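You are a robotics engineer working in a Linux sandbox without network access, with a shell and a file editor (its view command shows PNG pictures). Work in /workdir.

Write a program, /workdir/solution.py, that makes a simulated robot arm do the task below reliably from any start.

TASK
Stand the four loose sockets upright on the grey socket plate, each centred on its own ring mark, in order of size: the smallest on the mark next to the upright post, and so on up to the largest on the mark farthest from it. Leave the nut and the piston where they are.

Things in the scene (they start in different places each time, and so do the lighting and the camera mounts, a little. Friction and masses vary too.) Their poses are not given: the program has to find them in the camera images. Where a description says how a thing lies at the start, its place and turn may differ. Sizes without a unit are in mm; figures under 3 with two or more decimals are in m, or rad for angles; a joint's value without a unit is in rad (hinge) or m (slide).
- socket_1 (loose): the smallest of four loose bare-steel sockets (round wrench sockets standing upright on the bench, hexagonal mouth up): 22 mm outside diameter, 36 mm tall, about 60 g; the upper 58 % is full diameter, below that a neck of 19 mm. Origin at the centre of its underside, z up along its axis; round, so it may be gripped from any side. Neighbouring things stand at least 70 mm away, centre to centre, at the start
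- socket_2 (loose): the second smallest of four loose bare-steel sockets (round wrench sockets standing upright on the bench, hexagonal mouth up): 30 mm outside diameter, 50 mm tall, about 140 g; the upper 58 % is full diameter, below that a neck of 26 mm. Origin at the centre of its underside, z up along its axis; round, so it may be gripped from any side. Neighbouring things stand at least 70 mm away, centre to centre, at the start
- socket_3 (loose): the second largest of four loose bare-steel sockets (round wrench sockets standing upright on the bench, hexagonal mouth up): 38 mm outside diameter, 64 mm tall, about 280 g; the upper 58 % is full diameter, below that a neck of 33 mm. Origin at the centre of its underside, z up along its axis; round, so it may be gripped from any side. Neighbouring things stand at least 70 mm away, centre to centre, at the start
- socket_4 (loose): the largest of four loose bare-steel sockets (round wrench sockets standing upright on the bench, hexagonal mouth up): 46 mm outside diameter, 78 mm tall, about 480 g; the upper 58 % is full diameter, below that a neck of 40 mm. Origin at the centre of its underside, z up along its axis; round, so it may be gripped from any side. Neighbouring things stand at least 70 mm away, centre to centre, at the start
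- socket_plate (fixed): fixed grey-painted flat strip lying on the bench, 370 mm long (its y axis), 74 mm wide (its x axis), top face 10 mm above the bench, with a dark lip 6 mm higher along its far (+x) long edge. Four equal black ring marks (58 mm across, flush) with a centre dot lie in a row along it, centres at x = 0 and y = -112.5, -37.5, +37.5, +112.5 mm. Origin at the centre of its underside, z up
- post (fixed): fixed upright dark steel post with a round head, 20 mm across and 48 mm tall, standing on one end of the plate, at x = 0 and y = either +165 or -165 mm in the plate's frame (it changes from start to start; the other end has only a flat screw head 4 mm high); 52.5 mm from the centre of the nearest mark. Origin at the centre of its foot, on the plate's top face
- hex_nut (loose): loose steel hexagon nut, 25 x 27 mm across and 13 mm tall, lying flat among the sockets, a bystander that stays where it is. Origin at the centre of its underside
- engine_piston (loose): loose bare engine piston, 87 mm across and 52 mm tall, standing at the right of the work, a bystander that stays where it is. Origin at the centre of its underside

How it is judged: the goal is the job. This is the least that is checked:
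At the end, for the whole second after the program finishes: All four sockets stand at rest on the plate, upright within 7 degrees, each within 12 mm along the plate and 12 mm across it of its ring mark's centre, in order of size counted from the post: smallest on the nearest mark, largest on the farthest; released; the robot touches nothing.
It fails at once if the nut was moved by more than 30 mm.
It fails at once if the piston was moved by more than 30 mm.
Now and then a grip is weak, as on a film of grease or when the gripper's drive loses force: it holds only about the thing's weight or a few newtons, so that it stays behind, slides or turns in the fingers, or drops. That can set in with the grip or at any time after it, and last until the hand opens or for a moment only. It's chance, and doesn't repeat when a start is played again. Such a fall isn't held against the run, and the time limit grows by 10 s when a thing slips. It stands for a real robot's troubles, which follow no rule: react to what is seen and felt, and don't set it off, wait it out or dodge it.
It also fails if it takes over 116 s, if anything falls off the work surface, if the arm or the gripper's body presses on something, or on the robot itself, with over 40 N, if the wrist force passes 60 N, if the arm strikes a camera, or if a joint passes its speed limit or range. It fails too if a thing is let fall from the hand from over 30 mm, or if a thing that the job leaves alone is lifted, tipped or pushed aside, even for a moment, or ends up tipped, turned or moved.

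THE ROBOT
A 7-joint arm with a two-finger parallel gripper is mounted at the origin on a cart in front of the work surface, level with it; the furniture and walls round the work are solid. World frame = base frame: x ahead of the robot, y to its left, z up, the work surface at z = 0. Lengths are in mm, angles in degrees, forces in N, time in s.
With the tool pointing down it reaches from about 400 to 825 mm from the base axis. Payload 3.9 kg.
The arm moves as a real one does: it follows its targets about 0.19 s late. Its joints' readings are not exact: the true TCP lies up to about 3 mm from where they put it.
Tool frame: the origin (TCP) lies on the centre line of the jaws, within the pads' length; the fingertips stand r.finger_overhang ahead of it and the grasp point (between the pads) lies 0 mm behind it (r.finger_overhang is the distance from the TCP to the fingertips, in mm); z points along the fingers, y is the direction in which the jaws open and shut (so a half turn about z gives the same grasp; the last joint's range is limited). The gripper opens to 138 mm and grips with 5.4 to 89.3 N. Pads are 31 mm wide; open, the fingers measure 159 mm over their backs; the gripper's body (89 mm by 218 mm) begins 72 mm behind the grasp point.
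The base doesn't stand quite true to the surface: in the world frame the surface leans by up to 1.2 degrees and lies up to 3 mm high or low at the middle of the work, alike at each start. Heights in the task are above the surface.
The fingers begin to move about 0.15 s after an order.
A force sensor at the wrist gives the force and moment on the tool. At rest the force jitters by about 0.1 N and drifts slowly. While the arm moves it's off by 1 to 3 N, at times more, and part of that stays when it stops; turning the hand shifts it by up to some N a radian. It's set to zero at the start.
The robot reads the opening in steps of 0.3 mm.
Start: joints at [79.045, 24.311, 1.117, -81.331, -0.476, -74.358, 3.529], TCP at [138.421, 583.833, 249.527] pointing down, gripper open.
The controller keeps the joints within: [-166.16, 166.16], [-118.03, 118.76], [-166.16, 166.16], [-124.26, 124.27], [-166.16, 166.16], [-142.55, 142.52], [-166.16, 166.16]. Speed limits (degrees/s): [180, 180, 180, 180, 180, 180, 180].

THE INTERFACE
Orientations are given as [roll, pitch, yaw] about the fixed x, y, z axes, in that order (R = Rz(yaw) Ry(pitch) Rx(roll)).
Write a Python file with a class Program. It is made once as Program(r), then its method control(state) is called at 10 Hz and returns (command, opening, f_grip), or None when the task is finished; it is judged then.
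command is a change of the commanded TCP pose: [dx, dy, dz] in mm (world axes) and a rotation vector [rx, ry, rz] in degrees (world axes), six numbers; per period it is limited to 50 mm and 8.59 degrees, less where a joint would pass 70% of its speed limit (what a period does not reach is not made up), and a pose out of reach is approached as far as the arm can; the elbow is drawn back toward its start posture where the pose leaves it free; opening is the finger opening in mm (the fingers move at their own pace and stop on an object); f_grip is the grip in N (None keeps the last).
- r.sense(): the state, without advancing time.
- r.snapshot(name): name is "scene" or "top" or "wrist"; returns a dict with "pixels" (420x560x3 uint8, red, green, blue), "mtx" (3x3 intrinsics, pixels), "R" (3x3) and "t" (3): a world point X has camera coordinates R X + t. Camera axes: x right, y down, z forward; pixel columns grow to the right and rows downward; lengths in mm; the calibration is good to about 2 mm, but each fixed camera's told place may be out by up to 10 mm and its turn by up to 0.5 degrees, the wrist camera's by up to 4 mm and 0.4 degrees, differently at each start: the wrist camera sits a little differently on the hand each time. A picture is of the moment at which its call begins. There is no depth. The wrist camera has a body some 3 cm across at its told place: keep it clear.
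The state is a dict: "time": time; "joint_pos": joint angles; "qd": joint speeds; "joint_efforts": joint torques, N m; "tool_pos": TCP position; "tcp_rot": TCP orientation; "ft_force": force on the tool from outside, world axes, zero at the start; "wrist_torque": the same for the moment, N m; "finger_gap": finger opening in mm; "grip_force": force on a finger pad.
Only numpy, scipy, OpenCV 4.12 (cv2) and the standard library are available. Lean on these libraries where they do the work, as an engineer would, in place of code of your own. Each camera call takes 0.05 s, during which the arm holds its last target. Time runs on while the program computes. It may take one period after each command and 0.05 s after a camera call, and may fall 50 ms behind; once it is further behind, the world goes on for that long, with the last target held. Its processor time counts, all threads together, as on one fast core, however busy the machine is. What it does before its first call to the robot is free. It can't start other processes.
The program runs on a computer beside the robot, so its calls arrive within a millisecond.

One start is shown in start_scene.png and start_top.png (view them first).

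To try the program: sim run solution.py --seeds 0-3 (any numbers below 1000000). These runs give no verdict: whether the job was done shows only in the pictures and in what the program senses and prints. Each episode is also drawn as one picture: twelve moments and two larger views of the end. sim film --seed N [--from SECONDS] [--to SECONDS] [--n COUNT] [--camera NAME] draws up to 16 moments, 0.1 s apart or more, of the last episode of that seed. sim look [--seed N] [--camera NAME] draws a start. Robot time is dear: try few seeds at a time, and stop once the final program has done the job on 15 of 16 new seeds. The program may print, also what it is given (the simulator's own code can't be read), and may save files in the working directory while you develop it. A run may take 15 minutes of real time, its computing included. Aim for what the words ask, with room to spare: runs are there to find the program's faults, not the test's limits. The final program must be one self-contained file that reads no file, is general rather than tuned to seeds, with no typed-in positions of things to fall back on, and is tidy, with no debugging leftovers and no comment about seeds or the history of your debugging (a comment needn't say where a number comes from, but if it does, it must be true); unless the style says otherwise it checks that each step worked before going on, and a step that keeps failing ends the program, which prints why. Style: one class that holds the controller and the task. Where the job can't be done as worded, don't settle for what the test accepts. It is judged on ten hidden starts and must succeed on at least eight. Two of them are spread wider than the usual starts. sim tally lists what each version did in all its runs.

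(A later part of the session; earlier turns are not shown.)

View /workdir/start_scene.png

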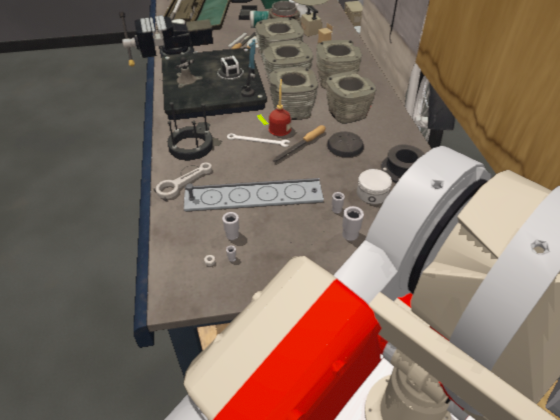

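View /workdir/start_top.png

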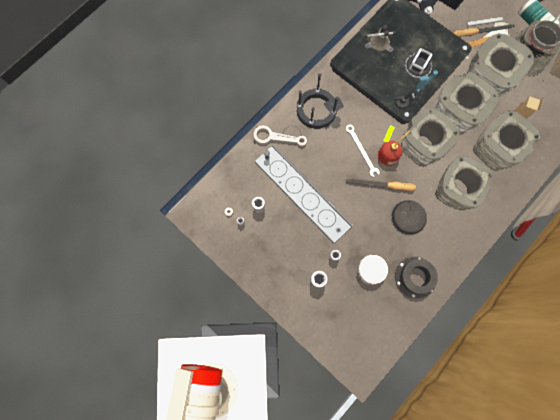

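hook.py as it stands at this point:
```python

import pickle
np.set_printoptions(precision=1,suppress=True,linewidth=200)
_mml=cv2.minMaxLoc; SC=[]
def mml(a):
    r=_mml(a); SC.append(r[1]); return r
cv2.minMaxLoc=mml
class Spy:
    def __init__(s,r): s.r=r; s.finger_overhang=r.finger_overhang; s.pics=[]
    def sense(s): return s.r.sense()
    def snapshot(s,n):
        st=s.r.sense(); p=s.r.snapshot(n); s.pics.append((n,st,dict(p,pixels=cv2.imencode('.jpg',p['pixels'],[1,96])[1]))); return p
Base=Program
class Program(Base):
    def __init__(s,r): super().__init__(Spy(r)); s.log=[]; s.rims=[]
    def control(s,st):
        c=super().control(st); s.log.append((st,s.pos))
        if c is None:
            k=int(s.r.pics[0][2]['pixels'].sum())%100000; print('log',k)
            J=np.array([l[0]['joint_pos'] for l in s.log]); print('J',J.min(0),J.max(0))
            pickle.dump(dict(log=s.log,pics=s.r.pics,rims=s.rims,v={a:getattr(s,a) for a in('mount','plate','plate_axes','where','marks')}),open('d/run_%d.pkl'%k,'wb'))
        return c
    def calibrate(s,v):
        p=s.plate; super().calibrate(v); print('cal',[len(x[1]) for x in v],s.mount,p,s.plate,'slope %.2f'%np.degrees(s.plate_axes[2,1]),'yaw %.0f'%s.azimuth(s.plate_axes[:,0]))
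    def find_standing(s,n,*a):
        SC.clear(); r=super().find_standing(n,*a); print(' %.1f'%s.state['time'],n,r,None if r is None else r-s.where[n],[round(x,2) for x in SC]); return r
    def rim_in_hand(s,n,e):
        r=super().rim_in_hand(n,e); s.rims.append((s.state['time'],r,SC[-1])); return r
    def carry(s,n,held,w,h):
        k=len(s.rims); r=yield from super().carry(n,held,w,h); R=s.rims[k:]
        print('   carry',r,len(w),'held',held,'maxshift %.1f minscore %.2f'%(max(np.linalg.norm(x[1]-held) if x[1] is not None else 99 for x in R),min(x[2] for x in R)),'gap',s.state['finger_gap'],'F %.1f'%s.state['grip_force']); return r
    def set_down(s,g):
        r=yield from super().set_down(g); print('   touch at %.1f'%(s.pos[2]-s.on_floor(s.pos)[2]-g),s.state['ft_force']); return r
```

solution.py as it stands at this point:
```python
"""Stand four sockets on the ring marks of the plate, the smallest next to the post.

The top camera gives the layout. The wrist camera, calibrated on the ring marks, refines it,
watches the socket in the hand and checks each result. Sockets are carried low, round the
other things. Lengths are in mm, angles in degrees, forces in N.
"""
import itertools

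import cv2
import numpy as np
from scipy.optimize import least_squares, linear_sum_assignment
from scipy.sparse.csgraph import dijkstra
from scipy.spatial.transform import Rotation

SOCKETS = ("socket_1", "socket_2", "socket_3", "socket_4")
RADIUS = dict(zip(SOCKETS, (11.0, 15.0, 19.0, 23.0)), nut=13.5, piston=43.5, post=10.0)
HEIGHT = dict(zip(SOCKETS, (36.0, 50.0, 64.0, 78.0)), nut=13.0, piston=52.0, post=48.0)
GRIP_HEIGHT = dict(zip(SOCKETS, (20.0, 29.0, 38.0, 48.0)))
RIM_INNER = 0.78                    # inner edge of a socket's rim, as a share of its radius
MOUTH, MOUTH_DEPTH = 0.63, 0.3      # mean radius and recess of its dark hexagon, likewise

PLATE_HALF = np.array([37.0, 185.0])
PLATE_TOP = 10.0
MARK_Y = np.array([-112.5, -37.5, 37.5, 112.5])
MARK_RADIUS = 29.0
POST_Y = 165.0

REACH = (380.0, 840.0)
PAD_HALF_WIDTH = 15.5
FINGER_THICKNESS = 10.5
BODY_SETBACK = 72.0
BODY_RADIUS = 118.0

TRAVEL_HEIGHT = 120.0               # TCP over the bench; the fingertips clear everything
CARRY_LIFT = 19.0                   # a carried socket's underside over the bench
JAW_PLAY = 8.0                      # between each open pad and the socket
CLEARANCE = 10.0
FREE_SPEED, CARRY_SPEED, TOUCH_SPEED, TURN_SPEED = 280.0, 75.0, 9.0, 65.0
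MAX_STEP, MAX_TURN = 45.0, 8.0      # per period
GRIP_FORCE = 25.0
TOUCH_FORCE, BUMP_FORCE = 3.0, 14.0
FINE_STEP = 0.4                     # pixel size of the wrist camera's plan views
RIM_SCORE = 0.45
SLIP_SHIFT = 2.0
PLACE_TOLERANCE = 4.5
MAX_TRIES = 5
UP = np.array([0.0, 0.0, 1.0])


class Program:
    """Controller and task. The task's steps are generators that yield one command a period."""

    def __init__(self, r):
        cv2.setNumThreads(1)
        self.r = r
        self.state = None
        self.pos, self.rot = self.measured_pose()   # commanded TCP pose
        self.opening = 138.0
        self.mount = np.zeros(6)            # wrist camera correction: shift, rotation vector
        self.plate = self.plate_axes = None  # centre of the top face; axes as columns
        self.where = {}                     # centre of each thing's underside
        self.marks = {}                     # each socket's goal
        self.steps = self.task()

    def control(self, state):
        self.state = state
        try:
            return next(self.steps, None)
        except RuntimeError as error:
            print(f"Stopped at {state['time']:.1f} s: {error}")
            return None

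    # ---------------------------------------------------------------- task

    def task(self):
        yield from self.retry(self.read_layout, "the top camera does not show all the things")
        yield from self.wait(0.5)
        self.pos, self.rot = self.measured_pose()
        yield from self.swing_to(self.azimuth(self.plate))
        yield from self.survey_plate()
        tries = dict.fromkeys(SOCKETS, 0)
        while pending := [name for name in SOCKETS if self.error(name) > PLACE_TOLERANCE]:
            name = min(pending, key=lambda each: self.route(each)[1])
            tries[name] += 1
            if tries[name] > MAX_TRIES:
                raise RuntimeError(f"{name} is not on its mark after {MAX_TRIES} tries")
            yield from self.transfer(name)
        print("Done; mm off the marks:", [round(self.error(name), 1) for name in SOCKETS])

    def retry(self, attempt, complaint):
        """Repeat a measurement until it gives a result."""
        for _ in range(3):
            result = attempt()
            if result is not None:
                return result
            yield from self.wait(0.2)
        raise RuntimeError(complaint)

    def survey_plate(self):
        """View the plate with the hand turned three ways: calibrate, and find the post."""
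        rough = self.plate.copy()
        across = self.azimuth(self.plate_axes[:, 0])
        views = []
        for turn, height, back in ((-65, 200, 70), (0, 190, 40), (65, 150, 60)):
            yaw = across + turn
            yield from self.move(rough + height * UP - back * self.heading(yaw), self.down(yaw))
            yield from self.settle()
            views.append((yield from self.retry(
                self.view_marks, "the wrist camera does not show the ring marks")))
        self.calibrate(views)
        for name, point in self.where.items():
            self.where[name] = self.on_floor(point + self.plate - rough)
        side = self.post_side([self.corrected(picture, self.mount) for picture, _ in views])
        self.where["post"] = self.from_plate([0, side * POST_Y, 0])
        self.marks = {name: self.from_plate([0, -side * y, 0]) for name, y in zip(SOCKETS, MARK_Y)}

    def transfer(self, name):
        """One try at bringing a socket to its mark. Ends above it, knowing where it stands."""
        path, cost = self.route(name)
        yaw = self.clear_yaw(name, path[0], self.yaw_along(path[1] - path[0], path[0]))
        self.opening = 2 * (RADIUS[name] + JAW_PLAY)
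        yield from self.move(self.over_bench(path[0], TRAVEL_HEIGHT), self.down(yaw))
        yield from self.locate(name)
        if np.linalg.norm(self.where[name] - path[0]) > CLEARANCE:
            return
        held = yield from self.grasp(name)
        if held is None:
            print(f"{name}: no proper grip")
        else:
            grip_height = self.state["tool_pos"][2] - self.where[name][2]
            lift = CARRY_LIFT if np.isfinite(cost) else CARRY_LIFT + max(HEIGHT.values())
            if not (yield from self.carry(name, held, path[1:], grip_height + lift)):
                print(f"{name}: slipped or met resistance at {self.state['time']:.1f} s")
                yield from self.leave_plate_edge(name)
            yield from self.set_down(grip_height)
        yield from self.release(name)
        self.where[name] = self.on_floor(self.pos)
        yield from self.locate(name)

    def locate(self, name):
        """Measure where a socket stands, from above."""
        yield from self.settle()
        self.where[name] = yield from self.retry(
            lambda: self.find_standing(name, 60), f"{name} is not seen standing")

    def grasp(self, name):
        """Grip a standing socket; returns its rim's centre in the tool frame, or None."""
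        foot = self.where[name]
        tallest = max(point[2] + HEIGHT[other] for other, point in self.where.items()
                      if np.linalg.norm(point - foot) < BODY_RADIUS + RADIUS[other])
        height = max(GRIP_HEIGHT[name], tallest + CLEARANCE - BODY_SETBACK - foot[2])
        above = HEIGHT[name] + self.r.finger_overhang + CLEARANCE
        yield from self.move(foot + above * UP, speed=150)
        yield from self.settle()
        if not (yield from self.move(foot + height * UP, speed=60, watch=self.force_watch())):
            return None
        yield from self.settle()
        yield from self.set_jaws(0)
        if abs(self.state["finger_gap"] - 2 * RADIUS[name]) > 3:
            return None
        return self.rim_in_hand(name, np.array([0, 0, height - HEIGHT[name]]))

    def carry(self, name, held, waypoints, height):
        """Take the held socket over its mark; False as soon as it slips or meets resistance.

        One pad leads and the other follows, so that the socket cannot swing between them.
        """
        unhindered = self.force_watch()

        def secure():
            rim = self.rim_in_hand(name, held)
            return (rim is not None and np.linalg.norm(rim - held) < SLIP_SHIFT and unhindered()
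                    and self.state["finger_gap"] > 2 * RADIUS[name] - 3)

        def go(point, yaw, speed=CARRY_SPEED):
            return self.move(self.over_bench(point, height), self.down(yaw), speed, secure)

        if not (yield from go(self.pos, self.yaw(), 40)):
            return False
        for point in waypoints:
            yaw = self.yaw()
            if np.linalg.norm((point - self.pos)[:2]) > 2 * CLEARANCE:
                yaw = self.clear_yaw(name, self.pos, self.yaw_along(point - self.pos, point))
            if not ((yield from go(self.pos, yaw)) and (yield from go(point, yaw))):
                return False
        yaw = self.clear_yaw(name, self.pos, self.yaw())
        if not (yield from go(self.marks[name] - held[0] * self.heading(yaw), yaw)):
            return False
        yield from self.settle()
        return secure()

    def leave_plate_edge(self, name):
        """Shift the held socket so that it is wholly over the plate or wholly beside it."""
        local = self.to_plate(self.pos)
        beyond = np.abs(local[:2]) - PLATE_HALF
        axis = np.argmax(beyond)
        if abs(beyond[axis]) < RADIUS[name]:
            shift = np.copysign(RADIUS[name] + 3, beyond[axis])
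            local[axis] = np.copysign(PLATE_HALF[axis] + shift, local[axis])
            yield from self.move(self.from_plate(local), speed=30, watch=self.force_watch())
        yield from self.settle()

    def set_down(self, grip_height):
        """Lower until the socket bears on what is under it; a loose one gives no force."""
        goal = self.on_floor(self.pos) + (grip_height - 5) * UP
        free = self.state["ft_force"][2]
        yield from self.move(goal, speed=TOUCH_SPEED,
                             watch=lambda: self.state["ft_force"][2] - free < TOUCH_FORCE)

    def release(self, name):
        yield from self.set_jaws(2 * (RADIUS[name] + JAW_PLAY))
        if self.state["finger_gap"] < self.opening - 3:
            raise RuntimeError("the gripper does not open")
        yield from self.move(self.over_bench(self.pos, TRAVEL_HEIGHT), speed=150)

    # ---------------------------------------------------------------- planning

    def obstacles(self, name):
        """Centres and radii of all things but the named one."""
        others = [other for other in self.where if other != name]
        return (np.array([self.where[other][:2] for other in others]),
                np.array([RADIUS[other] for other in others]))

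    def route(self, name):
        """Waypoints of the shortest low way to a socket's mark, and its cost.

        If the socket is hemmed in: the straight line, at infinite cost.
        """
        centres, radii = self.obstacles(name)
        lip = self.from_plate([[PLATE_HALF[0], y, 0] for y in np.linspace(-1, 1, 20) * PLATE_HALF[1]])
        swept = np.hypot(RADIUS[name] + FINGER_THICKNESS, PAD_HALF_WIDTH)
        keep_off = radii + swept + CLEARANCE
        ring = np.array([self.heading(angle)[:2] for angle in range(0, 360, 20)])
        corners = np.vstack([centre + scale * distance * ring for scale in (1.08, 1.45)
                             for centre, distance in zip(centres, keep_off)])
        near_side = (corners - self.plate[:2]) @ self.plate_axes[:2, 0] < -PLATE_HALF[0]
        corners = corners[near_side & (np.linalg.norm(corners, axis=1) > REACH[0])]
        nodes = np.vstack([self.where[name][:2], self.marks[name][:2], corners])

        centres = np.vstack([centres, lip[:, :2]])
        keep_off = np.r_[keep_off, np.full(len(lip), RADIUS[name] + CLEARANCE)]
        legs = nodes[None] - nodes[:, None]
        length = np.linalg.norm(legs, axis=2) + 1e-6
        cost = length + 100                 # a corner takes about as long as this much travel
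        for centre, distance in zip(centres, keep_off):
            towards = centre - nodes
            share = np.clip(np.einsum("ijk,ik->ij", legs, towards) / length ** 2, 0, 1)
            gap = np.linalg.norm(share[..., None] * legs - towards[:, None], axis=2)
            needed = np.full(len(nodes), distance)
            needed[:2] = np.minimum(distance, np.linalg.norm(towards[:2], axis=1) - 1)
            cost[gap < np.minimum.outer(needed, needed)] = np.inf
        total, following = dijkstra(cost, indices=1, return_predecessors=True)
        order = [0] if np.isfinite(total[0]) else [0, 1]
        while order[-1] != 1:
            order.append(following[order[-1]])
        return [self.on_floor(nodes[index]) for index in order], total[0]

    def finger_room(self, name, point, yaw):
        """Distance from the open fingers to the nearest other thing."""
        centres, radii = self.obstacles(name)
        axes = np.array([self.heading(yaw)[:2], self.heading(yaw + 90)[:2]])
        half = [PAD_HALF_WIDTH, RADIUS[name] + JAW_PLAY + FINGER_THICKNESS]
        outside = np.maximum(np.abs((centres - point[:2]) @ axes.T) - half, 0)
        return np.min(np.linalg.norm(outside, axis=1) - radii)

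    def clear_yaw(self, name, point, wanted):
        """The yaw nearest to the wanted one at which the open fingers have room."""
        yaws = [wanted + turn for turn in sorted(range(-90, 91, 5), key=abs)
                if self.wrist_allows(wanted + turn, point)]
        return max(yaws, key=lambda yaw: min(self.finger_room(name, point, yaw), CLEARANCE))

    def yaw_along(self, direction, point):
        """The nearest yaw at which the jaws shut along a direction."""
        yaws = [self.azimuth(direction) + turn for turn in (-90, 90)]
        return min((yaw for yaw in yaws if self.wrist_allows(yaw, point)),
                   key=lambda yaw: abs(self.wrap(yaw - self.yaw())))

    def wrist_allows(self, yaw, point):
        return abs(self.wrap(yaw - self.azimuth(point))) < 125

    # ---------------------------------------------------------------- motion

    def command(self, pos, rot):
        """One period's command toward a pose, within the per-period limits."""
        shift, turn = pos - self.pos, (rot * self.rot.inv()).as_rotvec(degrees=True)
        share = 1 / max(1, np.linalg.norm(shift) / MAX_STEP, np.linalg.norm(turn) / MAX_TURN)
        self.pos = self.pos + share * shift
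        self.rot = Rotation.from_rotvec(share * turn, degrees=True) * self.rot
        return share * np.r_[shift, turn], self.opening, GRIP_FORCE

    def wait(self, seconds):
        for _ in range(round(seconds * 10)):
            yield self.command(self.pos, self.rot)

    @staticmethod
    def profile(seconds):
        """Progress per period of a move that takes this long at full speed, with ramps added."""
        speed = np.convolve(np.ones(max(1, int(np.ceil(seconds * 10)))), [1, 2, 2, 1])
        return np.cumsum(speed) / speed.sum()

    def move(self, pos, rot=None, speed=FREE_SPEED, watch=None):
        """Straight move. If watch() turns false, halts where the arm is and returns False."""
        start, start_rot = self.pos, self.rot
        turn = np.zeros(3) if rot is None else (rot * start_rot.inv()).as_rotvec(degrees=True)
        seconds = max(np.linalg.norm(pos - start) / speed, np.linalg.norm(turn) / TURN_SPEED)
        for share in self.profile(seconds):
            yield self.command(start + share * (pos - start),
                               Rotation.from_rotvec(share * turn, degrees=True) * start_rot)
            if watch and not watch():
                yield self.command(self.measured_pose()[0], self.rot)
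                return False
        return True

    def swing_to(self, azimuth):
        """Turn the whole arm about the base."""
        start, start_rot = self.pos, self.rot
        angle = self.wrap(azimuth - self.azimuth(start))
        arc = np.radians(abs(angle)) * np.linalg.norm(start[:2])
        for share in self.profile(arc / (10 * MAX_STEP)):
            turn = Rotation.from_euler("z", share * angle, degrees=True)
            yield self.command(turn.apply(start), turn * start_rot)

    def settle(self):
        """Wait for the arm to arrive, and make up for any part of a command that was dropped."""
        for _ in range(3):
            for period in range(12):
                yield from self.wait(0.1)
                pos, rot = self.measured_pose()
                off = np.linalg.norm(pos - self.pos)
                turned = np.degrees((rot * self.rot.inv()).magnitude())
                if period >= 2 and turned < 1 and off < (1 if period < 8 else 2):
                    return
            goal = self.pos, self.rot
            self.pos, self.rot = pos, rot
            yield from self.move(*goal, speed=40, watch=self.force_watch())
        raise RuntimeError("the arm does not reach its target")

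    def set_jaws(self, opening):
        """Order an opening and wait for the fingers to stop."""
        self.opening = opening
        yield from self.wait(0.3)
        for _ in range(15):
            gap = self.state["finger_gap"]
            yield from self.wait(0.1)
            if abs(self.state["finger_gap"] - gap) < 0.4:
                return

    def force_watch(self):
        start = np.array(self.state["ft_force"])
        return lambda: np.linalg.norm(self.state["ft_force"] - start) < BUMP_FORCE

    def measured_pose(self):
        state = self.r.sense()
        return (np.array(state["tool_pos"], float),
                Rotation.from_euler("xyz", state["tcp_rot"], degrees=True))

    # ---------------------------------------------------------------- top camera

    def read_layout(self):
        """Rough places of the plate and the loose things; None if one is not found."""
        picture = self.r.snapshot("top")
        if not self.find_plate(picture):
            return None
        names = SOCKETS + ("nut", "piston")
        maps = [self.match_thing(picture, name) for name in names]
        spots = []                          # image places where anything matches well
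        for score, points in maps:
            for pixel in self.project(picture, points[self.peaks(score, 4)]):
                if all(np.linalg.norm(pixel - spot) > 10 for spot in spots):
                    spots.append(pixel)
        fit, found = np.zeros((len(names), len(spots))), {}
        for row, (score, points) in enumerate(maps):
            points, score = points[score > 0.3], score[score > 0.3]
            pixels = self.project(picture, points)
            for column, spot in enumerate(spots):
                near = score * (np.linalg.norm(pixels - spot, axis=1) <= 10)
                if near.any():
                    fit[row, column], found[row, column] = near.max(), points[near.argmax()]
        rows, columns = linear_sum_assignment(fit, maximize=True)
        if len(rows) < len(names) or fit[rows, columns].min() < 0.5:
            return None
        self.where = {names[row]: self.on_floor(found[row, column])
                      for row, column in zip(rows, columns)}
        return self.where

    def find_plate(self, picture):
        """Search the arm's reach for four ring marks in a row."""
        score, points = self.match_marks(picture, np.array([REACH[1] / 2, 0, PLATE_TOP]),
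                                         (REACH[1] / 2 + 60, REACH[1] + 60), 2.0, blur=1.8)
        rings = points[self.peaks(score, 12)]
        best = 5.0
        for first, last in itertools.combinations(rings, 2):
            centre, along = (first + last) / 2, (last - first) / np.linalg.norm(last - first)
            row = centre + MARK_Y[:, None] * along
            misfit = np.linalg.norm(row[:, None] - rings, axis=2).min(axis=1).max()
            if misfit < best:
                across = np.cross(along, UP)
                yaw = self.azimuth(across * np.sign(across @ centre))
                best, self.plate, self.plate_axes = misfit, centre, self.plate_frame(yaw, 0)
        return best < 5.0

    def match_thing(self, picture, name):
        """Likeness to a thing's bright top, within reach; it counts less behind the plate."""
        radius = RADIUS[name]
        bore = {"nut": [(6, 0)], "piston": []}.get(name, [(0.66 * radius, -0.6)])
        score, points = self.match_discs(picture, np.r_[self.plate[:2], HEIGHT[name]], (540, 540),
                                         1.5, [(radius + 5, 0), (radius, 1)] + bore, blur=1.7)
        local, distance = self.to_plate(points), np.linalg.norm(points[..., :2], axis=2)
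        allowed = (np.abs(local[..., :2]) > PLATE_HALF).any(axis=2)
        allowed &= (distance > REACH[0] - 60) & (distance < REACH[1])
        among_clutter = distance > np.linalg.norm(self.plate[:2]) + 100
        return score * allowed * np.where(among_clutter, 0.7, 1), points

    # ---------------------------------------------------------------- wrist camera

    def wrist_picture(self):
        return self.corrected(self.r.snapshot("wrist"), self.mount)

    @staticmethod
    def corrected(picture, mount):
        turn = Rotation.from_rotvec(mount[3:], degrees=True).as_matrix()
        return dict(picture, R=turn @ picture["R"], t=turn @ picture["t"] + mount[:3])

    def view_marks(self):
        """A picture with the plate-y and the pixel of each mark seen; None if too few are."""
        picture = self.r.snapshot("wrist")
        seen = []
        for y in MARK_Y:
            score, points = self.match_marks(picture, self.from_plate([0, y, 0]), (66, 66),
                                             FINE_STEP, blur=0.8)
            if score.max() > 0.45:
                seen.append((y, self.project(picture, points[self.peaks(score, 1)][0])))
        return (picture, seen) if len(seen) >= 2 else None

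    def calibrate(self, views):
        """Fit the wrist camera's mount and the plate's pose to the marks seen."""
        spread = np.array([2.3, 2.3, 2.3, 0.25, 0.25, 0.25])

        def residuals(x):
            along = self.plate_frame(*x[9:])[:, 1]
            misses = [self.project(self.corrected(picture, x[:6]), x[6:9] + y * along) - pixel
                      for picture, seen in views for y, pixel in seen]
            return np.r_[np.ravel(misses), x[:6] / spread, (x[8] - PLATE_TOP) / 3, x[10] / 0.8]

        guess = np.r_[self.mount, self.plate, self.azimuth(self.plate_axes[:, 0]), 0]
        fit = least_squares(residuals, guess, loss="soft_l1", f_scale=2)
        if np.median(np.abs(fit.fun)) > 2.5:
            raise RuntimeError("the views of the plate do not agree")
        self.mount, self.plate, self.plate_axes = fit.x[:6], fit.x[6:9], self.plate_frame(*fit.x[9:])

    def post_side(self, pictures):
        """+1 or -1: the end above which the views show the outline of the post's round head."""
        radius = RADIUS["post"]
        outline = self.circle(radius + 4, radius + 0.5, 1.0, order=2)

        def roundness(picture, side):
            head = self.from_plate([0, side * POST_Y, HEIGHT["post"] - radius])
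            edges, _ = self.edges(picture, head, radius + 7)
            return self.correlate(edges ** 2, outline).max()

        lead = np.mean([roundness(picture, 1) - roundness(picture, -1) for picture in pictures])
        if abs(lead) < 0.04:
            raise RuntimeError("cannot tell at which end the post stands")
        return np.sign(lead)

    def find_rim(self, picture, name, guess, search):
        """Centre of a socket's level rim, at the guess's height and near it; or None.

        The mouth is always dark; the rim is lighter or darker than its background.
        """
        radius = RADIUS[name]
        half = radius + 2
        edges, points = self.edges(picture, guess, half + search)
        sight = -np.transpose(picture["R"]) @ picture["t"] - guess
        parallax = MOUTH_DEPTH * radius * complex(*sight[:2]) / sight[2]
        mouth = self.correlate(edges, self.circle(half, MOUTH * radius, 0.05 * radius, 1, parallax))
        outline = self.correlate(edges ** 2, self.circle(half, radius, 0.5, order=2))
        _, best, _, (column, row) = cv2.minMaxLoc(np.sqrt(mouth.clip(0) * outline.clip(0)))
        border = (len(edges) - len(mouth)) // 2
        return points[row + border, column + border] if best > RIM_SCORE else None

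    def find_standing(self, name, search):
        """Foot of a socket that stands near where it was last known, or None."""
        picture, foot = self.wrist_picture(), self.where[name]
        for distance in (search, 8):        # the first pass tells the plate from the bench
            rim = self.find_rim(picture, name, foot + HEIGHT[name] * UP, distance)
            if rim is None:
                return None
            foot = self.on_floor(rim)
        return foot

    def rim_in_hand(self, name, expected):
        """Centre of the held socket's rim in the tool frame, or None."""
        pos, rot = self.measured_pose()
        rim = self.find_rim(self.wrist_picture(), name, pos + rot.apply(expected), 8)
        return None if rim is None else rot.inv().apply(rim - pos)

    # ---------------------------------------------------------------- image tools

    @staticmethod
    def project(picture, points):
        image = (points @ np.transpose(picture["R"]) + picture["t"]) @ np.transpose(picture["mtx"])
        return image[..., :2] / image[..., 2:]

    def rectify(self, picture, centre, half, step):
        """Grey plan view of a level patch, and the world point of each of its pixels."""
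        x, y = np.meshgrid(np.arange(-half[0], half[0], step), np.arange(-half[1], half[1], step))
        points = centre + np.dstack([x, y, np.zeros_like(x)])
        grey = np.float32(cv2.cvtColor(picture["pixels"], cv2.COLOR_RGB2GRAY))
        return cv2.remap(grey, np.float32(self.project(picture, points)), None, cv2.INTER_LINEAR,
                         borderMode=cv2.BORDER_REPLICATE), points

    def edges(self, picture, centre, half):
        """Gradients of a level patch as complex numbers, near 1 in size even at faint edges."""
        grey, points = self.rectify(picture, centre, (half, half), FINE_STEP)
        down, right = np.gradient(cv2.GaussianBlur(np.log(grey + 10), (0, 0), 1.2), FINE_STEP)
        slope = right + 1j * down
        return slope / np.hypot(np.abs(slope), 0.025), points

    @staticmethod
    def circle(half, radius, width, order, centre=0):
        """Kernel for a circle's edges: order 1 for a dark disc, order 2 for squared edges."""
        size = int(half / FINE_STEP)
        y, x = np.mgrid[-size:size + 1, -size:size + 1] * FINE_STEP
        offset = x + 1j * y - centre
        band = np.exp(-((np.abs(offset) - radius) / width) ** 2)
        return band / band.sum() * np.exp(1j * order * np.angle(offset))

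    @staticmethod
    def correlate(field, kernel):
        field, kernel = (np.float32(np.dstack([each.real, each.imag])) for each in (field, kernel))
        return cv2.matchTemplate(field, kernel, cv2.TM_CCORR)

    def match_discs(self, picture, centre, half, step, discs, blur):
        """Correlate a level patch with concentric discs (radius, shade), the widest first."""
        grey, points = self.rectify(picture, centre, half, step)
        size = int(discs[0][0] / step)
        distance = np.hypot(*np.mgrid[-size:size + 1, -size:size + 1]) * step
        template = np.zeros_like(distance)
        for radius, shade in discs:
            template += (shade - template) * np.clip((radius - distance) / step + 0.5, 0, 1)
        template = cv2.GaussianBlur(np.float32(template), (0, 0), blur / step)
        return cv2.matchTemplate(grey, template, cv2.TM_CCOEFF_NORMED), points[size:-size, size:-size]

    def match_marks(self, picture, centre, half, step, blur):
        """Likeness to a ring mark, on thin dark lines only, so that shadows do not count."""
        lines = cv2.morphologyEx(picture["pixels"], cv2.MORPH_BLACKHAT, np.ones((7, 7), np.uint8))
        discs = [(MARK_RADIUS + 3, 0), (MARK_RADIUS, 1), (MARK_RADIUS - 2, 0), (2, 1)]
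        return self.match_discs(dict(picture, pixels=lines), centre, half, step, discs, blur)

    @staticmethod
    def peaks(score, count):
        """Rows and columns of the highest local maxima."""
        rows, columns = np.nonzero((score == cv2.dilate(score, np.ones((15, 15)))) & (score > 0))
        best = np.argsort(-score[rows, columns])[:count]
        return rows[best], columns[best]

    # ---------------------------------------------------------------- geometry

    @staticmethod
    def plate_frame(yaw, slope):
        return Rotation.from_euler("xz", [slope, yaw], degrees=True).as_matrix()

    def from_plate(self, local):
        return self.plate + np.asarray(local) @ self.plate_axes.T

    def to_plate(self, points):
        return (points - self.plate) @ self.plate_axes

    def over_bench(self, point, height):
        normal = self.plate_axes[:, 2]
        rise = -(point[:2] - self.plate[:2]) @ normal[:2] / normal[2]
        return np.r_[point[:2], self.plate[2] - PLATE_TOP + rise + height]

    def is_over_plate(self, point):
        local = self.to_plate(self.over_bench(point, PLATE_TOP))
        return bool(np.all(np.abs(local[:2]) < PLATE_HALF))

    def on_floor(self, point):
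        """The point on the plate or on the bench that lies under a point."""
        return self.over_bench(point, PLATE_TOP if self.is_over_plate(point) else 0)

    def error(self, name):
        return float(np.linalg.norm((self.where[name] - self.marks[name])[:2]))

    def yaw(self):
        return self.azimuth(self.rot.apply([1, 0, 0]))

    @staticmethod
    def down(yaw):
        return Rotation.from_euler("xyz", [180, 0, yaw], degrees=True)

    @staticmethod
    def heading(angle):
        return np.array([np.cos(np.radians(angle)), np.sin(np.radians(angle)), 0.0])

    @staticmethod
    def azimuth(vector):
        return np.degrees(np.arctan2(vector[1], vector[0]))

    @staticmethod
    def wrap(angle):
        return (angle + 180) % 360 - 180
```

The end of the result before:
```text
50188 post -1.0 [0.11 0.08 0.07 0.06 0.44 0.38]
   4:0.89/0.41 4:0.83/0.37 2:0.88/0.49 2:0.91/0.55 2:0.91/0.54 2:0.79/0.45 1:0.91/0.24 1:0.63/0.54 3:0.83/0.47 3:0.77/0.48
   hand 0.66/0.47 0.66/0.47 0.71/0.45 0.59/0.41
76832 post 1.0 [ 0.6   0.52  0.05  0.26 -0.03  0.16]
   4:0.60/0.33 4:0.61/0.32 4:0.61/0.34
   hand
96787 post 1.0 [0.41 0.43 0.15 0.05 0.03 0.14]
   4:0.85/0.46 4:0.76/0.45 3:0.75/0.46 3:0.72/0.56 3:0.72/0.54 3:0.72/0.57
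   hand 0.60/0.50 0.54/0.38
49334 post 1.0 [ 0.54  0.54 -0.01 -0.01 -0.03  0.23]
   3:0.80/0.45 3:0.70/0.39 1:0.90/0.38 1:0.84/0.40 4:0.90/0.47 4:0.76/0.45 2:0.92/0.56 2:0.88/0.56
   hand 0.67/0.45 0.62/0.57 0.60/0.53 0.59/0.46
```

```bash
cd /workdir; cat > ed.py <<'E'
s=open('solution.py').read()
def rep(a,b):
    global s
    assert s.count(a)==1,a
    s=s.replace(a,b)
def span(a,b,t):
    global s
    i=s.index(a); j=s.index(b,i); s=s[:i]+t+s[j:]
def save(): open('solution.py','w').write(s)
E
python3 - <<'E'
from ed import *
rep("((-65, 200, 70), (0, 190, 40), (65, 150, 60))","((-65, 210), (0, 160), (65, 210))")
rep("for turn, height, back in","for turn, height in")
rep("- back * self.heading","- 40 * self.heading")
rep("        yield from self.swing_to(self.azimuth(self.plate))\n","        yield from self.swing_to(self.azimuth(self.plate), self.azimuth(self.plate_axes[:, 0]) - 65)\n")
span('    def swing_to','    def settle','''    def swing_to(self, azimuth, yaw):
        """Turn the arm about the base, and the hand to a yaw on the way."""
        start, start_yaw = self.pos, self.yaw()
        angle = self.wrap(azimuth - self.azimuth(start))
        turn = angle + self.wrap(yaw - start_yaw - angle)
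        arc = np.radians(abs(angle)) * np.linalg.norm(start[:2])
        for share in self.profile(max(arc / (10 * MAX_STEP), abs(turn) / TURN_SPEED)):
            yield self.command(Rotation.from_euler("z", share * angle, degrees=True).apply(start),
                               self.down(start_yaw + share * turn))

''')
rep("        yield from self.swing_to(self.azimuth(self.plate), self.azimuth(self.plate_axes[:, 0]) - 65)\n","")
rep("        views = []\n","        yield from self.swing_to(self.azimuth(rough), across + SURVEY_VIEWS[0][0])\n        views = []\n")
rep("((-65, 210), (0, 160), (65, 210))","SURVEY_VIEWS")
rep("TRAVEL_HEIGHT = 120.0 ","SURVEY_VIEWS = ((-65, 210), (0, 160), (65, 210))    # hand's turn and height over the plate\nTRAVEL_HEIGHT = 120.0 ")
rep("280.0, 75.0, 9.0, 65.0","280.0, 90.0, 9.0, 75.0")
span('    def transfer','    # ---------------------------------------------------------------- planning','''    def transfer(self, name):
        """One try at bringing a socket to its mark. Ends above it, knowing where it stands."""
        path, cost = self.route(name)
        yaw = self.clear_yaw(name, path[0], self.yaw_along(path[1] - path[0], path[0]))
        self.opening = 2 * (RADIUS[name] + JAW_PLAY)
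        yield from self.move(self.over_bench(path[0], TRAVEL_HEIGHT), self.down(yaw))
        yield from self.locate(name)
        if np.linalg.norm(self.where[name] - path[0]) > CLEARANCE:
            return
        held = yield from self.grasp(name)
        if held is None:
            print(f"{name}: no proper grip")
        else:
            grip_height = self.state["tool_pos"][2] - self.where[name][2]
            lift = CARRY_LIFT if np.isfinite(cost) else CARRY_LIFT + max(HEIGHT.values())
            trail = [self.pos]
            if not (yield from self.carry(name, held, path[1:], grip_height + lift, trail)):
                print(f"{name}: weak grip or resistance at {self.state['time']:.1f} s")
                yield from self.leave_plate_edge(name, trail)
            yield from self.set_down(grip_height)
        yield from self.release(name)
        self.where[name] = self.on_floor(self.pos)
        yield from self.locate(name)

    def locate(self, name):
        """Measure from above where a socket stands; if it is not seen, change the viewpoint."""
        above = self.pos
        for shift in ([0, 0, 0], [35, 0, -30], [0, 35, -70]):
            yield from self.move(above + self.rot.apply(shift))
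            yield from self.settle()
            foot = self.find_standing(name, 50)
            if foot is not None:
                self.where[name] = foot
                yield from self.move(above)
                return
        raise RuntimeError(f"{name} is not seen standing")

    def grasp(self, name):
        """Grip a standing socket; returns its rim's centre in the tool frame, or None."""
        foot = self.where[name]
        tallest = max(point[2] + HEIGHT[other] for other, point in self.where.items()
                      if np.linalg.norm(point - foot) < BODY_RADIUS + RADIUS[other])
        height = max(GRIP_HEIGHT[name], tallest + CLEARANCE - BODY_SETBACK - foot[2])
        above = HEIGHT[name] + self.r.finger_overhang + CLEARANCE
        yield from self.move(foot + above * UP, speed=150)
        yield from self.settle()
        if not (yield from self.move(foot + height * UP, speed=60, watch=self.force_watch())):
            return None
        yield from self.settle()
        yield from self.set_jaws(0)
        if not self.is_gripping(name):
            return None
        return self.rim_in_hand(name, np.array([0, 0, height - HEIGHT[name]]))

    def is_gripping(self, name):
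        return (abs(self.state["finger_gap"] - 2 * RADIUS[name]) < 3
                and self.state["grip_force"] > GRIP_FORCE / 2)

    def carry(self, name, held, waypoints, height, trail):
        """Take the held socket over its mark; False as soon as it slips or meets resistance.

        One pad leads and the other follows, so that the socket cannot swing between them.
        The places passed are added to the trail.
        """
        unhindered = self.force_watch()

        def secure():
            trail.append(self.state["tool_pos"])
            rim = self.rim_in_hand(name, held)
            return (rim is not None and np.linalg.norm(rim - held) < SLIP_SHIFT
                    and self.is_gripping(name) and unhindered())

        def go(point, yaw, speed=CARRY_SPEED):
            return self.move(self.over_bench(point, height), self.down(yaw), speed, secure)

        if not (yield from go(self.pos, self.yaw(), LIFT_SPEED)):
            return False
        for point in waypoints:
            yaw = self.yaw()
            if np.linalg.norm((point - self.pos)[:2]) > 2 * CLEARANCE:
                yaw = self.clear_yaw(name, self.pos, self.yaw_along(point - self.pos, self.pos))
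            if not ((yield from go(self.pos, yaw)) and (yield from go(point, yaw))):
                return False
        yaw = self.clear_yaw(name, self.pos, self.yaw())
        if not (yield from go(self.marks[name] - held[0] * self.heading(yaw), yaw)):
            return False
        yield from self.settle()
        return secure()

    def leave_plate_edge(self, name, trail):
        """If the held socket is over the plate's edge, shift it to where it can stand."""
        def beyond(point):
            return np.abs(self.to_plate(point)[:2]) - PLATE_HALF

        goal, overhang = self.pos, beyond(self.pos).max()
        if -6 < overhang <= 0:
            local = self.to_plate(self.pos)
            local[:2] = np.clip(local[:2], 7 - PLATE_HALF, PLATE_HALF - 7)
            goal = self.from_plate(local)
        elif 0 < overhang < RADIUS[name]:
            goal = next((point for point in reversed(trail) if beyond(point).max() > RADIUS[name]),
                        trail[0])
        yield from self.move(np.r_[goal[:2], self.pos[2]], speed=30, watch=self.force_watch())
        yield from self.wait(0.4)

    def set_down(self, grip_height):
        """Lower until the socket bears on what is under it; a loose one gives no force."""
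        goal = self.on_floor(self.pos) + (grip_height - 4) * UP
        free = self.state["ft_force"][2]
        yield from self.move(goal, speed=TOUCH_SPEED,
                             watch=lambda: self.state["ft_force"][2] - free < TOUCH_FORCE)

    def release(self, name):
        """Open and rise, slowly at first: the arm jerks sideways when it reverses fast."""
        yield from self.set_jaws(2 * (RADIUS[name] + JAW_PLAY))
        if self.state["finger_gap"] < self.opening - 3:
            raise RuntimeError("the gripper does not open")
        yield from self.move(self.pos + 8 * UP, speed=20)
        yield from self.move(self.over_bench(self.pos, TRAVEL_HEIGHT), speed=150)

''')
rep("FREE_SPEED, CARRY_SPEED, TOUCH_SPEED, TURN_SPEED = 280.0, 90.0, 9.0, 75.0","FREE_SPEED, CARRY_SPEED, LIFT_SPEED, TOUCH_SPEED, TURN_SPEED = 280.0, 90.0, 40.0, 9.0, 75.0")
rep('''        seconds = max(np.linalg.norm(pos - start) / speed, np.linalg.norm(turn) / TURN_SPEED)
        for share in self.profile(seconds):
''','''        distance, angle = np.linalg.norm(pos - start), np.linalg.norm(turn)
        if distance < 0.7 and angle < 2:
            return True
        for share in self.profile(max(distance / speed, angle / TURN_SPEED)):
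''')
rep("if period >= 2 and turned < 1 and","if period >= 2 and turned < 2 and")
rep("guess, search):\n        \"\"\"Centre of a socket's level","guess, search, threshold):\n        \"\"\"Centre of a socket's level")
rep("best > RIM_SCORE","best > threshold")
rep("HEIGHT[name] * UP, distance)","HEIGHT[name] * UP, distance, STANDING_SCORE)")
rep("pos + rot.apply(expected), 8)","pos + rot.apply(expected), 8, HELD_SCORE)")
rep("RIM_SCORE = 0.45","STANDING_SCORE, HELD_SCORE = 0.53, 0.42     # least likeness to a rim")
save()
E
rm d/run_*; cat solution.py hook.py > dev.py; sim run dev.py --seeds 2-7
```

```text
seed 2: stopped at 15.07 s: the program stopped with an error, or used up its computing time (15.07 s, 0.57 s of it while the program computed)
  peaks (forces smoothed over 0.04 s; joint_speed as a share of its limit): {'wrist_N': 4.06, 'joint_speed': 0.47}
  printed:
    Traceback (most recent call last):
      File "/workdir/dev.py", line 645, in control
        c=super().control(st); s.log.append((st,s.pos))
      File "/workdir/dev.py", line 69, in control
        return next(self.steps, None)
      File "/workdir/dev.py", line 87, in task
        yield from self.transfer(name)
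      File "/workdir/dev.py", line 134, in transfer
        if not (yield from self.carry(name, held, path[1:], grip_height + lift, trail)):
                           ~~~~~~~~~~^^^^^^^^^^^^^^^^^^^^^^^^^^^^^^^^^^^^^^^^^^^^^^^^^
    TypeError: Program.carry() takes 5 positional arguments but 6 were given
    cal [4, 4, 4] [ 1.5  1.9 -0.3 -0.1  0.1  0. ] [ 566. -310.   10.] [ 559.2 -312.7   11.3] slope 0.23 yaw -62
     12.2 socket_4 [ 314.8 -298.9    0.5] [ 1.6 -1.2  0. ] [0.85, 0.85]
seed 3: stopped at 14.29 s: the program stopped with an error, or used up its computing time (14.29 s, 0.49 s of it while the program computed)
  peaks (forces smoothed over 0.04 s; joint_speed as a share of its limit): {'wrist_N': 4.4, 'joint_speed': 0.41}
  printed:
    Traceback (most recent call last):
      File "/workdir/dev.py", line 645, in control
        c=super().control(st); s.log.append((st,s.pos))
      File "/workdir/dev.py", line 69, in control
        return next(self.steps, None)
      File "/workdir/dev.py", line 87, in task
        yield from self.transfer(name)
      File "/workdir/dev.py", line 134, in transfer
        if not (yield from self.carry(name, held, path[1:], grip_height + lift, trail)):
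                           ~~~~~~~~~~^^^^^^^^^^^^^^^^^^^^^^^^^^^^^^^^^^^^^^^^^^^^^^^^^
    TypeError: Program.carry() takes 5 positional arguments but 6 were given
    cal [4, 4, 4] [ 0.2 -0.1 -1.5 -0.   0.   0. ] [ 566. -327.   10.] [ 566.6 -319.5   12.5] slope 0.13 yaw -49
     11.5 socket_4 [ 471.4 -272.7    2.4] [ 0.8 -1.2 -0. ] [0.61, 0.6]
seed 4: stopped at 15.31 s: the program stopped with an error, or used up its computing time (15.31 s, 0.51 s of it while the program computed)
  peaks (forces smoothed over 0.04 s; joint_speed as a share of its limit): {'wrist_N': 3.97, 'joint_speed': 0.41}
  printed:
    Traceback (most recent call last):
      File "/workdir/dev.py", line 645, in control
        c=super().control(st); s.log.append((st,s.pos))
      File "/workdir/dev.py", line 69, in control
        return next(self.steps, None)
      File "/workdir/dev.py", line 87, in task
        yield from self.transfer(name)
      File "/workdir/dev.py", line 134, in transfer
        if not (yield from self.carry(name, held, path[1:], grip_height + lift, trail)):
                           ~~~~~~~~~~^^^^^^^^^^^^^^^^^^^^^^^^^^^^^^^^^^^^^^^^^^^^^^^^^
    TypeError: Program.carry() takes 5 positional arguments but 6 were given
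    cal [4, 4, 4] [ 0.4 -0.5 -0.1  0.   0.   0. ] [ 597. -296.   10.] [ 610.1 -297.9   10. ] slope 0.18 yaw -62
     12.5 socket_4 [ 508.8 -166.2   -0.1] [-0.8  1.2 -0. ] [0.82, 0.82]
seed 5: stopped at 14.82 s: the program stopped with an error, or used up its computing time (14.82 s, 0.52 s of it while the program computed)
  peaks (forces smoothed over 0.04 s; joint_speed as a share of its limit): {'wrist_N': 4.13, 'joint_speed': 0.41}
  printed:
    Traceback (most recent call last):
      File "/workdir/dev.py", line 645, in control
        c=super().control(st); s.log.append((st,s.pos))
      File "/workdir/dev.py", line 69, in control
        return next(self.steps, None)
      File "/workdir/dev.py", line 87, in task
        yield from self.transfer(name)
      File "/workdir/dev.py", line 134, in transfer
        if not (yield from self.carry(name, held, path[1:], grip_height + lift, trail)):
                           ~~~~~~~~~~^^^^^^^^^^^^^^^^^^^^^^^^^^^^^^^^^^^^^^^^^^^^^^^^^
    TypeError: Program.carry() takes 5 positional arguments but 6 were given
    cal [4, 4, 4] [ 1.5 -2.2 -1.   0.1  0.1  0. ] [ 598. -285.   10.] [ 603.3 -284.6   10.7] slope 0.17 yaw -57
     12.0 socket_2 [ 468.6 -190.     0.5] [-1.2  1.6 -0. ] [0.77, 0.78]
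seed 6: stopped at 15.06 s: the program stopped with an error, or used up its computing time (15.06 s, 0.46 s of it while the program computed)
  peaks (forces smoothed over 0.04 s; joint_speed as a share of its limit): {'wrist_N': 4.2, 'joint_speed': 0.41}
  printed:
    Traceback (most recent call last):
      File "/workdir/dev.py", line 645, in control
        c=super().control(st); s.log.append((st,s.pos))
      File "/workdir/dev.py", line 69, in control
        return next(self.steps, None)
      File "/workdir/dev.py", line 87, in task
        yield from self.transfer(name)
      File "/workdir/dev.py", line 134, in transfer
        if not (yield from self.carry(name, held, path[1:], grip_height + lift, trail)):
                           ~~~~~~~~~~^^^^^^^^^^^^^^^^^^^^^^^^^^^^^^^^^^^^^^^^^^^^^^^^^
    TypeError: Program.carry() takes 5 positional arguments but 6 were given
    cal [4, 4, 4] [ 1.   0.4 -1.9 -0.   0.1  0. ] [ 589. -308.   10.] [ 589.7 -305.5   13.5] slope 0.11 yaw -54
     12.3 socket_2 [ 379.1 -242.     3.2] [2.4 2.  0. ] [0.87, 0.87]
seed 7: stopped at 14.76 s: the program stopped with an error, or used up its computing time (14.76 s, 0.46 s of it while the program computed)
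  peaks (forces smoothed over 0.04 s; joint_speed as a share of its limit): {'wrist_N': 4.1, 'joint_speed': 0.41}
  printed:
    Traceback (most recent call last):
      File "/workdir/dev.py", line 645, in control
        c=super().control(st); s.log.append((st,s.pos))
      File "/workdir/dev.py", line 69, in control
        return next(self.steps, None)
      File "/workdir/dev.py", line 87, in task
        yield from self.transfer(name)
      File "/workdir/dev.py", line 134, in transfer
        if not (yield from self.carry(name, held, path[1:], grip_height + lift, trail)):
                           ~~~~~~~~~~^^^^^^^^^^^^^^^^^^^^^^^^^^^^^^^^^^^^^^^^^^^^^^^^^
    TypeError: Program.carry() takes 5 positional arguments but 6 were given
    cal [4, 4, 4] [-0.1  0.4 -1.2 -0.1  0.   0. ] [ 596. -278.   10.] [ 594.2 -280.5   12.2] slope 0.12 yaw -58
     11.9 socket_1 [ 513.  -122.1    2.2] [2.8 2.4 0. ] [0.86, 0.86]
seed 2 drawn, picture: /workdir/pics/film_15_2.png
seed 3 drawn, picture: /workdir/pics/film_15_3.png
seed 4 drawn, picture: /workdir/pics/film_15_4.png
seed 5 drawn, picture: /workdir/pics/film_15_5.png
seed 6 drawn, picture: /workdir/pics/film_15_6.png
seed 7 drawn, picture: /workdir/pics/film_15_7.png
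6 run
```

```bash
cd /workdir; sed -i 's/def carry(s,n,held,w,h)/def carry(s,n,held,w,*h)/; s/carry(n,held,w,h)/carry(n,held,w,*h)/' hook.py; cat solution.py hook.py > dev.py; sim run dev.py --seeds 2 | tee l.txt; grep -q Traceback l.txt || sim run dev.py --seeds 3,7,10,12
```

```text
seed 2: ran (99.55 s, 0.75 s of it while the program computed)
  peaks (forces smoothed over 0.04 s; joint_speed as a share of its limit): {'wrist_N': 9.43, 'joint_speed': 0.49}
  printed:
    cal [4, 4, 4] [ 1.5  1.9 -0.3 -0.1  0.1  0. ] [ 566. -310.   10.] [ 559.2 -312.7   11.3] slope 0.23 yaw -62
     12.3 socket_4 [ 314.8 -298.9    0.5] [ 1.6 -1.2  0. ] [0.85, 0.86]
       carry True 1 held [ -0.2  -1.  -30. ] maxshift 1.0 minscore 0.52 gap 45.44 F 25.0
       touch at 6.4 [-1.5  1.5  7.9]
     23.1 socket_4 [ 460.4 -366.4   10.9] [-0.8  0.4 -0. ] [0.77, 0.76]
     25.0 socket_3 [ 528.1 -178.5    1.5] [ 0.4 -0.8 -0. ] [0.74, 0.74]
       carry True 2 held [ -0.2  -1.  -26. ] maxshift 0.3 minscore 0.59 gap 37.44 F 25.0
       touch at -0.6 [-0.3 -0.3  3.7]
     37.5 socket_3 [ 526.6 -329.9   11.2] [0.4 0.8 0. ] [0.7, 0.7]
     40.2 socket_1 [519.   12.    1.8] [-1.2 -0.8 -0. ] [0.79, 0.79]
       carry True 1 held [ -0.8  -1.5 -16. ] maxshift 0.6 minscore 0.63 gap 21.120000000000005 F 25.0
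       touch at -1.0 [0.1 0.3 6.2]
     55.0 socket_1 [ 657.4 -259.6   11.8] [-1.6 -0.4 -0. ] [0.69, 0.71]
     56.8 socket_2 [ 419.5 -236.6    1. ] [ 2.8 -0.4  0. ] [0.79, 0.79]
       carry False 3 held [ -1.   -0.3 -21. ] maxshift 2.1 minscore 0.58 gap 29.44 F 25.0
    socket_2: weak grip or resistance at 66.7 s
       touch at 0.4 [-1.   0.4  7.1]
     72.3 socket_2 [ 480.4 -156.9    1.3] [0.8 0.4 0. ] [0.87, 0.87]
     74.7 socket_2 [ 478.4 -157.3    1.3] [-2.  -0.4 -0. ] [0.83, 0.83]
       carry False 1 held [ -1.3  -1.9 -21. ] maxshift 2.3 minscore 0.59 gap 29.44 F 25.0
    socket_2: weak grip or resistance at 81.3 s
       touch at -0.4 [-0.3  1.2  5.8]
     87.5 socket_2 [ 553.4 -248.4    1.4] [ 0.4 -0.4  0. ] [0.82, 0.82]
     87.8 socket_2 [ 553.4 -248.4    1.4] [0. 0. 0.] [0.83, 0.83]
       carry True 1 held [ -1.3  -1.9 -21. ] maxshift 0.3 minscore 0.54 gap 29.44 F 25.0
       touch at -0.2 [-0.4  0.9  6.1]
     98.2 socket_2 [ 591.  -295.9   11.4] [0. 0. 0.] [0.72, 0.71]
    Done; mm off the marks: [0.8, 1.5, 0.7, 0.4]
    log 96787
    J [ -48.2   13.3  -31.  -120.5   -6.3  -77.7 -105.8] [ 78.9  46.1  14.1 -69.9  17.1 -37.8 121.9]
seed 2 drawn, picture: /workdir/pics/film_16_2.png
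1 run
seed 3: ran (70.09 s, 0.49 s of it while the program computed)
  peaks (forces smoothed over 0.04 s; joint_speed as a share of its limit): {'wrist_N': 9.98, 'joint_speed': 0.41}
  printed:
    cal [4, 4, 4] [ 0.2 -0.1 -1.5 -0.   0.   0. ] [ 566. -327.   10.] [ 566.6 -319.5   12.5] slope 0.13 yaw -49
     11.4 socket_4 [ 471.4 -272.3    2.4] [ 0.8 -0.8  0. ] [0.61, 0.6]
       carry True 1 held [  0.6   0.3 -30. ] maxshift 0.3 minscore 0.54 gap 45.44 F 25.0
       touch at -0.4 [0.7 0.2 1.3]
     22.1 socket_4 [ 483.2 -394.6   12.2] [ 0.8 -0.4  0. ] [0.63, 0.62]
     24.0 socket_1 [ 417.8 -339.1    2.2] [ 1.2 -1.6 -0. ] [0.84, 0.84]
       carry True 1 held [  0.1   0.3 -10. ] maxshift 0.3 minscore 0.71 gap 21.44 F 25.0
       touch at 0.8 [0.1 0.1 6.4]
     36.9 socket_1 [ 651.3 -245.3   12.8] [-0. -0.  0.] [0.78, 0.78]
     39.7 socket_3 [ 449.  -185.3    2.5] [ 2.4 -0.8  0. ] [0.67, 0.66]
       carry True 2 held [  0.5   0.4 -26. ] maxshift 0.6 minscore 0.58 gap 37.44 F 25.0
       touch at -0.5 [0.6 0.3 7.1]
     53.2 socket_3 [ 539.9 -344.3   12.4] [0.8 0.4 0. ] [0.74, 0.74]
     54.8 socket_2 [ 509.  -123.4    2.7] [ 2.4 -0.4  0. ] [0.82, 0.82]
       carry True 2 held [  0.    0.3 -21. ] maxshift 0.3 minscore 0.57 gap 29.44 F 25.0
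       touch at -0.5 [0.3 0.  4.4]
     68.7 socket_2 [ 595.1 -295.6   12.6] [ 0.4 -0.8 -0. ] [0.69, 0.69]
    Done; mm off the marks: [0.4, 1.0, 1.4, 1.1]
    log 76832
    J [ -39.3   17.5  -30.4 -113.8   -6.9  -77.6  -65.6] [ 78.9  44.6  14.7 -70.3  15.9 -39.9  85.8]
seed 7: ran (79.43 s, 0.53 s of it while the program computed)
  peaks (forces smoothed over 0.04 s; joint_speed as a share of its limit): {'wrist_N': 7.67, 'joint_speed': 0.41}
  printed:
    cal [4, 4, 4] [-0.1  0.4 -1.2 -0.1  0.   0. ] [ 596. -278.   10.] [ 594.2 -280.5   12.2] slope 0.12 yaw -58
     11.9 socket_1 [ 513.  -122.1    2.2] [2.8 2.4 0. ] [0.87, 0.86]
       carry True 1 held [  0.6  -0.6 -16. ] maxshift 0.6 minscore 0.65 gap 21.44 F 25.0
       touch at -1.1 [0.4 0.2 7.5]
     24.8 socket_1 [ 500.4 -341.    12. ] [ 1.2 -0.   0. ] [0.78, 0.78]
     26.4 socket_2 [ 411.8 -131.8    2. ] [3.6 3.2 0. ] [0.85, 0.84]
       carry True 1 held [  0.8  -0.6 -21. ] maxshift 0.3 minscore 0.61 gap 29.44 F 25.0
       touch at -0.5 [0.4 0.1 5.8]
     39.7 socket_2 [ 562.2 -300.6   12.1] [0.4 0.8 0. ] [0.74, 0.73]
     42.5 socket_3 [ 356.6 -254.7    1.8] [ 2.4 -1.2  0. ] [0.89, 0.89]
       carry True 2 held [ -0.2  -0.2 -26. ] maxshift 0.3 minscore 0.58 gap 37.44 F 25.0
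       touch at 0.4 [-0.9 -0.   5.6]
     57.6 socket_3 [ 626.2 -261.    12.3] [0.4 0.  0. ] [0.72, 0.72]
     60.0 socket_4 [ 323.2 -390.8    1.6] [ 2.  -0.8  0. ] [0.81, 0.82]
       carry True 2 held [ -0.6  -0.2 -30. ] maxshift 0.6 minscore 0.53 gap 45.44 F 25.0
       touch at 1.6 [-0.6 -0.2  1.1]
     78.1 socket_4 [ 690.  -220.6   12.5] [0.8 0.4 0. ] [0.77, 0.77]
    Done; mm off the marks: [1.4, 0.4, 0.6, 0.6]
    log 10386
    J [ -45.8   13.3  -30.8 -121.5   -6.9  -77.7  -67.1] [ 78.9  46.1  14.7 -67.6  16.3 -35.1 110.2]
seed 10: ran (80.48 s, 0.47 s of it while the program computed)
  peaks (forces smoothed over 0.04 s; joint_speed as a share of its limit): {'wrist_N': 9.1, 'joint_speed': 0.48}
  printed:
    cal [4, 4, 4] [-1.5  1.2  0.1 -0.1 -0.1 -0. ] [ 608. -308.   10.] [ 610.8 -311.4   10.4] slope 0.27 yaw -60
     14.6 socket_2 [ 416.6 -263.8   -0.3] [ 0.8 -0.4  0. ] [0.83, 0.83]
       carry True 1 held [ -0.6  -0.8 -21. ] maxshift 1.5 minscore 0.61 gap 29.44 F 25.0
       touch at -0.2 [-0.  -0.3  5. ]
     26.3 socket_2 [ 579.  -330.8   10.2] [ 0.  -0.4 -0. ] [0.7, 0.7]
     28.1 socket_1 [ 481.  -137.4    0.2] [-0.8 -0.  -0. ] [0.82, 0.81]
       carry True 1 held [  1.1  -0.5 -16. ] maxshift 0.3 minscore 0.65 gap 21.120000000000005 F 25.0
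       touch at -0.9 [0.4 0.8 7.1]
     41.7 socket_1 [ 514.4 -368.     9.8] [ 2. -0.  0.] [0.73, 0.73]
     44.2 socket_3 [534.3 -58.2   0.6] [0.  1.2 0. ] [0.77, 0.77]
       carry True 1 held [ -0.1  -0.3 -26. ] maxshift 0.3 minscore 0.58 gap 37.44 F 25.0
       touch at -0.9 [-0.1  0.8  3.6]
     57.3 socket_3 [ 644.2 -292.7   10.5] [0.8 0.  0. ] [0.7, 0.7]
     59.7 socket_4 [ 371.6 -412.8   -0.9] [ 0.8 -2.4 -0. ] [0.87, 0.87]
       carry True 3 held [ -0.3  -0.  -30. ] maxshift 0.3 minscore 0.57 gap 45.44 F 25.0
       touch at 0.5 [ 0.4 -0.2 -1. ]
     79.1 socket_4 [ 707.6 -255.6   10.9] [-0.4 -0.4 -0. ] [0.85, 0.85]
    Done; mm off the marks: [1.0, 0.9, 1.0, 0.8]
    log 72493
    J [ -41.5   19.1  -31.2 -113.3   -8.1  -79.3  -96.6] [ 78.9  49.9  15.8 -61.9  16.5 -38.8 109.1]
seed 12: ran (104.19 s, 0.44 s of it while the program computed)
  peaks (forces smoothed over 0.04 s; joint_speed as a share of its limit): {'wrist_N': 9.19, 'joint_speed': 0.41}
  printed:
    cal [4, 4, 4] [-0.  -0.7 -2.1  0.1 -0.  -0. ] [ 535. -295.   10.] [ 537.3 -302.3   13.2] slope 0.18 yaw -59
     11.0 socket_1 [ 403.1 -292.1    2.9] [0.8 1.2 0. ] [0.87, 0.86]
       carry False 1 held [ -0.8  -0.7 -16. ] maxshift 2.1 minscore 0.63 gap 21.44 F 25.0
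    socket_1: weak grip or resistance at 16.6 s
       touch at -0.2 [-0.   1.   9.7]
     21.0 socket_1 [ 429.7 -341.    12.9] [0.4 0.8 0. ] [0.7, 0.7]
     21.7 socket_1 [ 429.7 -341.    12.9] [-0. -0.  0.] [0.69, 0.69]
       carry False 1 held [ -0.8  -0.7 -16. ] maxshift 2.3 minscore 0.64 gap 21.44 F 25.0
    socket_1: weak grip or resistance at 26.0 s
       touch at -0.1 [-0.2  0.7  9.5]
     30.7 socket_1 [ 433.2 -345.4   12.9] [-0. -0. -0.] [0.7, 0.7]
     31.4 socket_1 [ 433.2 -345.4   12.9] [-0. -0.  0.] [0.69, 0.69]
       carry False 1 held [ -0.8  -0.6 -16. ] maxshift 2.1 minscore 0.63 gap 21.44 F 25.0
    socket_1: weak grip or resistance at 35.5 s
       touch at -0.1 [-0.7 -0.1  9.3]
     39.9 socket_1 [ 433.8 -346.9   12.9] [-0. -0.  0.] [0.69, 0.69]
     40.3 socket_1 [ 433.8 -346.9   12.9] [-0. -0. -0.] [0.69, 0.69]
       carry False 1 held [ -0.8  -0.6 -16. ] maxshift 2.1 minscore 0.63 gap 21.44 F 25.0
    socket_1: weak grip or resistance at 44.4 s
       touch at -0.1 [-0.2  0.6  9.5]
     48.8 socket_1 [ 435.2 -347.3   12.9] [-0. -0. -0.] [0.71, 0.71]
     49.5 socket_1 [ 435.2 -347.3   12.9] [-0. -0. -0.] [0.69, 0.69]
       carry True 1 held [ -0.6   0.8 -16. ] maxshift 1.9 minscore 0.63 gap 21.44 F 25.0
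       touch at -0.1 [-0.1  0.7  4.6]
     58.2 socket_1 [ 438.4 -361.4   12.8] [-2.4 -1.2 -0. ] [0.75, 0.76]
     60.2 socket_4 [ 487.4 -202.4    3.2] [-0.4  2.4  0. ] [0.83, 0.83]
       carry True 1 held [  0.2   0.1 -30. ] maxshift 0.3 minscore 0.57 gap 45.44 F 25.0
       touch at 0.0 [0.  0.5 2.9]
     71.4 socket_4 [ 634.5 -245.2   13.6] [0. 0. 0.] [0.74, 0.74]
     73.2 socket_3 [468.7 -92.6   3.4] [0.4 1.2 0. ] [0.85, 0.85]
       carry True 1 held [  0.6   0.1 -26. ] maxshift 0.3 minscore 0.60 gap 37.44 F 25.0
       touch at -0.8 [-0.3  0.9  6. ]
     85.6 socket_3 [ 570.1 -283.4   13.3] [0.4 0.  0. ] [0.73, 0.74]
     88.1 socket_2 [ 335.9 -302.9    2.7] [-0.4 -3.6 -0. ] [0.91, 0.9]
       carry True 2 held [ -1.8  -0.4 -21. ] maxshift 0.6 minscore 0.62 gap 29.44 F 25.0
       touch at -0.0 [0.1 0.6 6.8]
     102.8 socket_2 [ 504.9 -323.7   13.1] [0. 0. 0.] [0.8, 0.8]
    Done; mm off the marks: [2.7, 2.2, 0.6, 0.5]
    log 65875
    J [ -38.9   19.6  -31.2 -115.2   -4.7  -77.4  -93.9] [ 78.9  41.5  11.8 -74.7  16.5 -38.2  97.7]
seed 3 drawn, picture: /workdir/pics/film_20_3.png
seed 7 drawn, picture: /workdir/pics/film_20_7.png
seed 10 drawn, picture: /workdir/pics/film_20_10.png
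seed 12 drawn, picture: /workdir/pics/film_20_12.png
4 run
```

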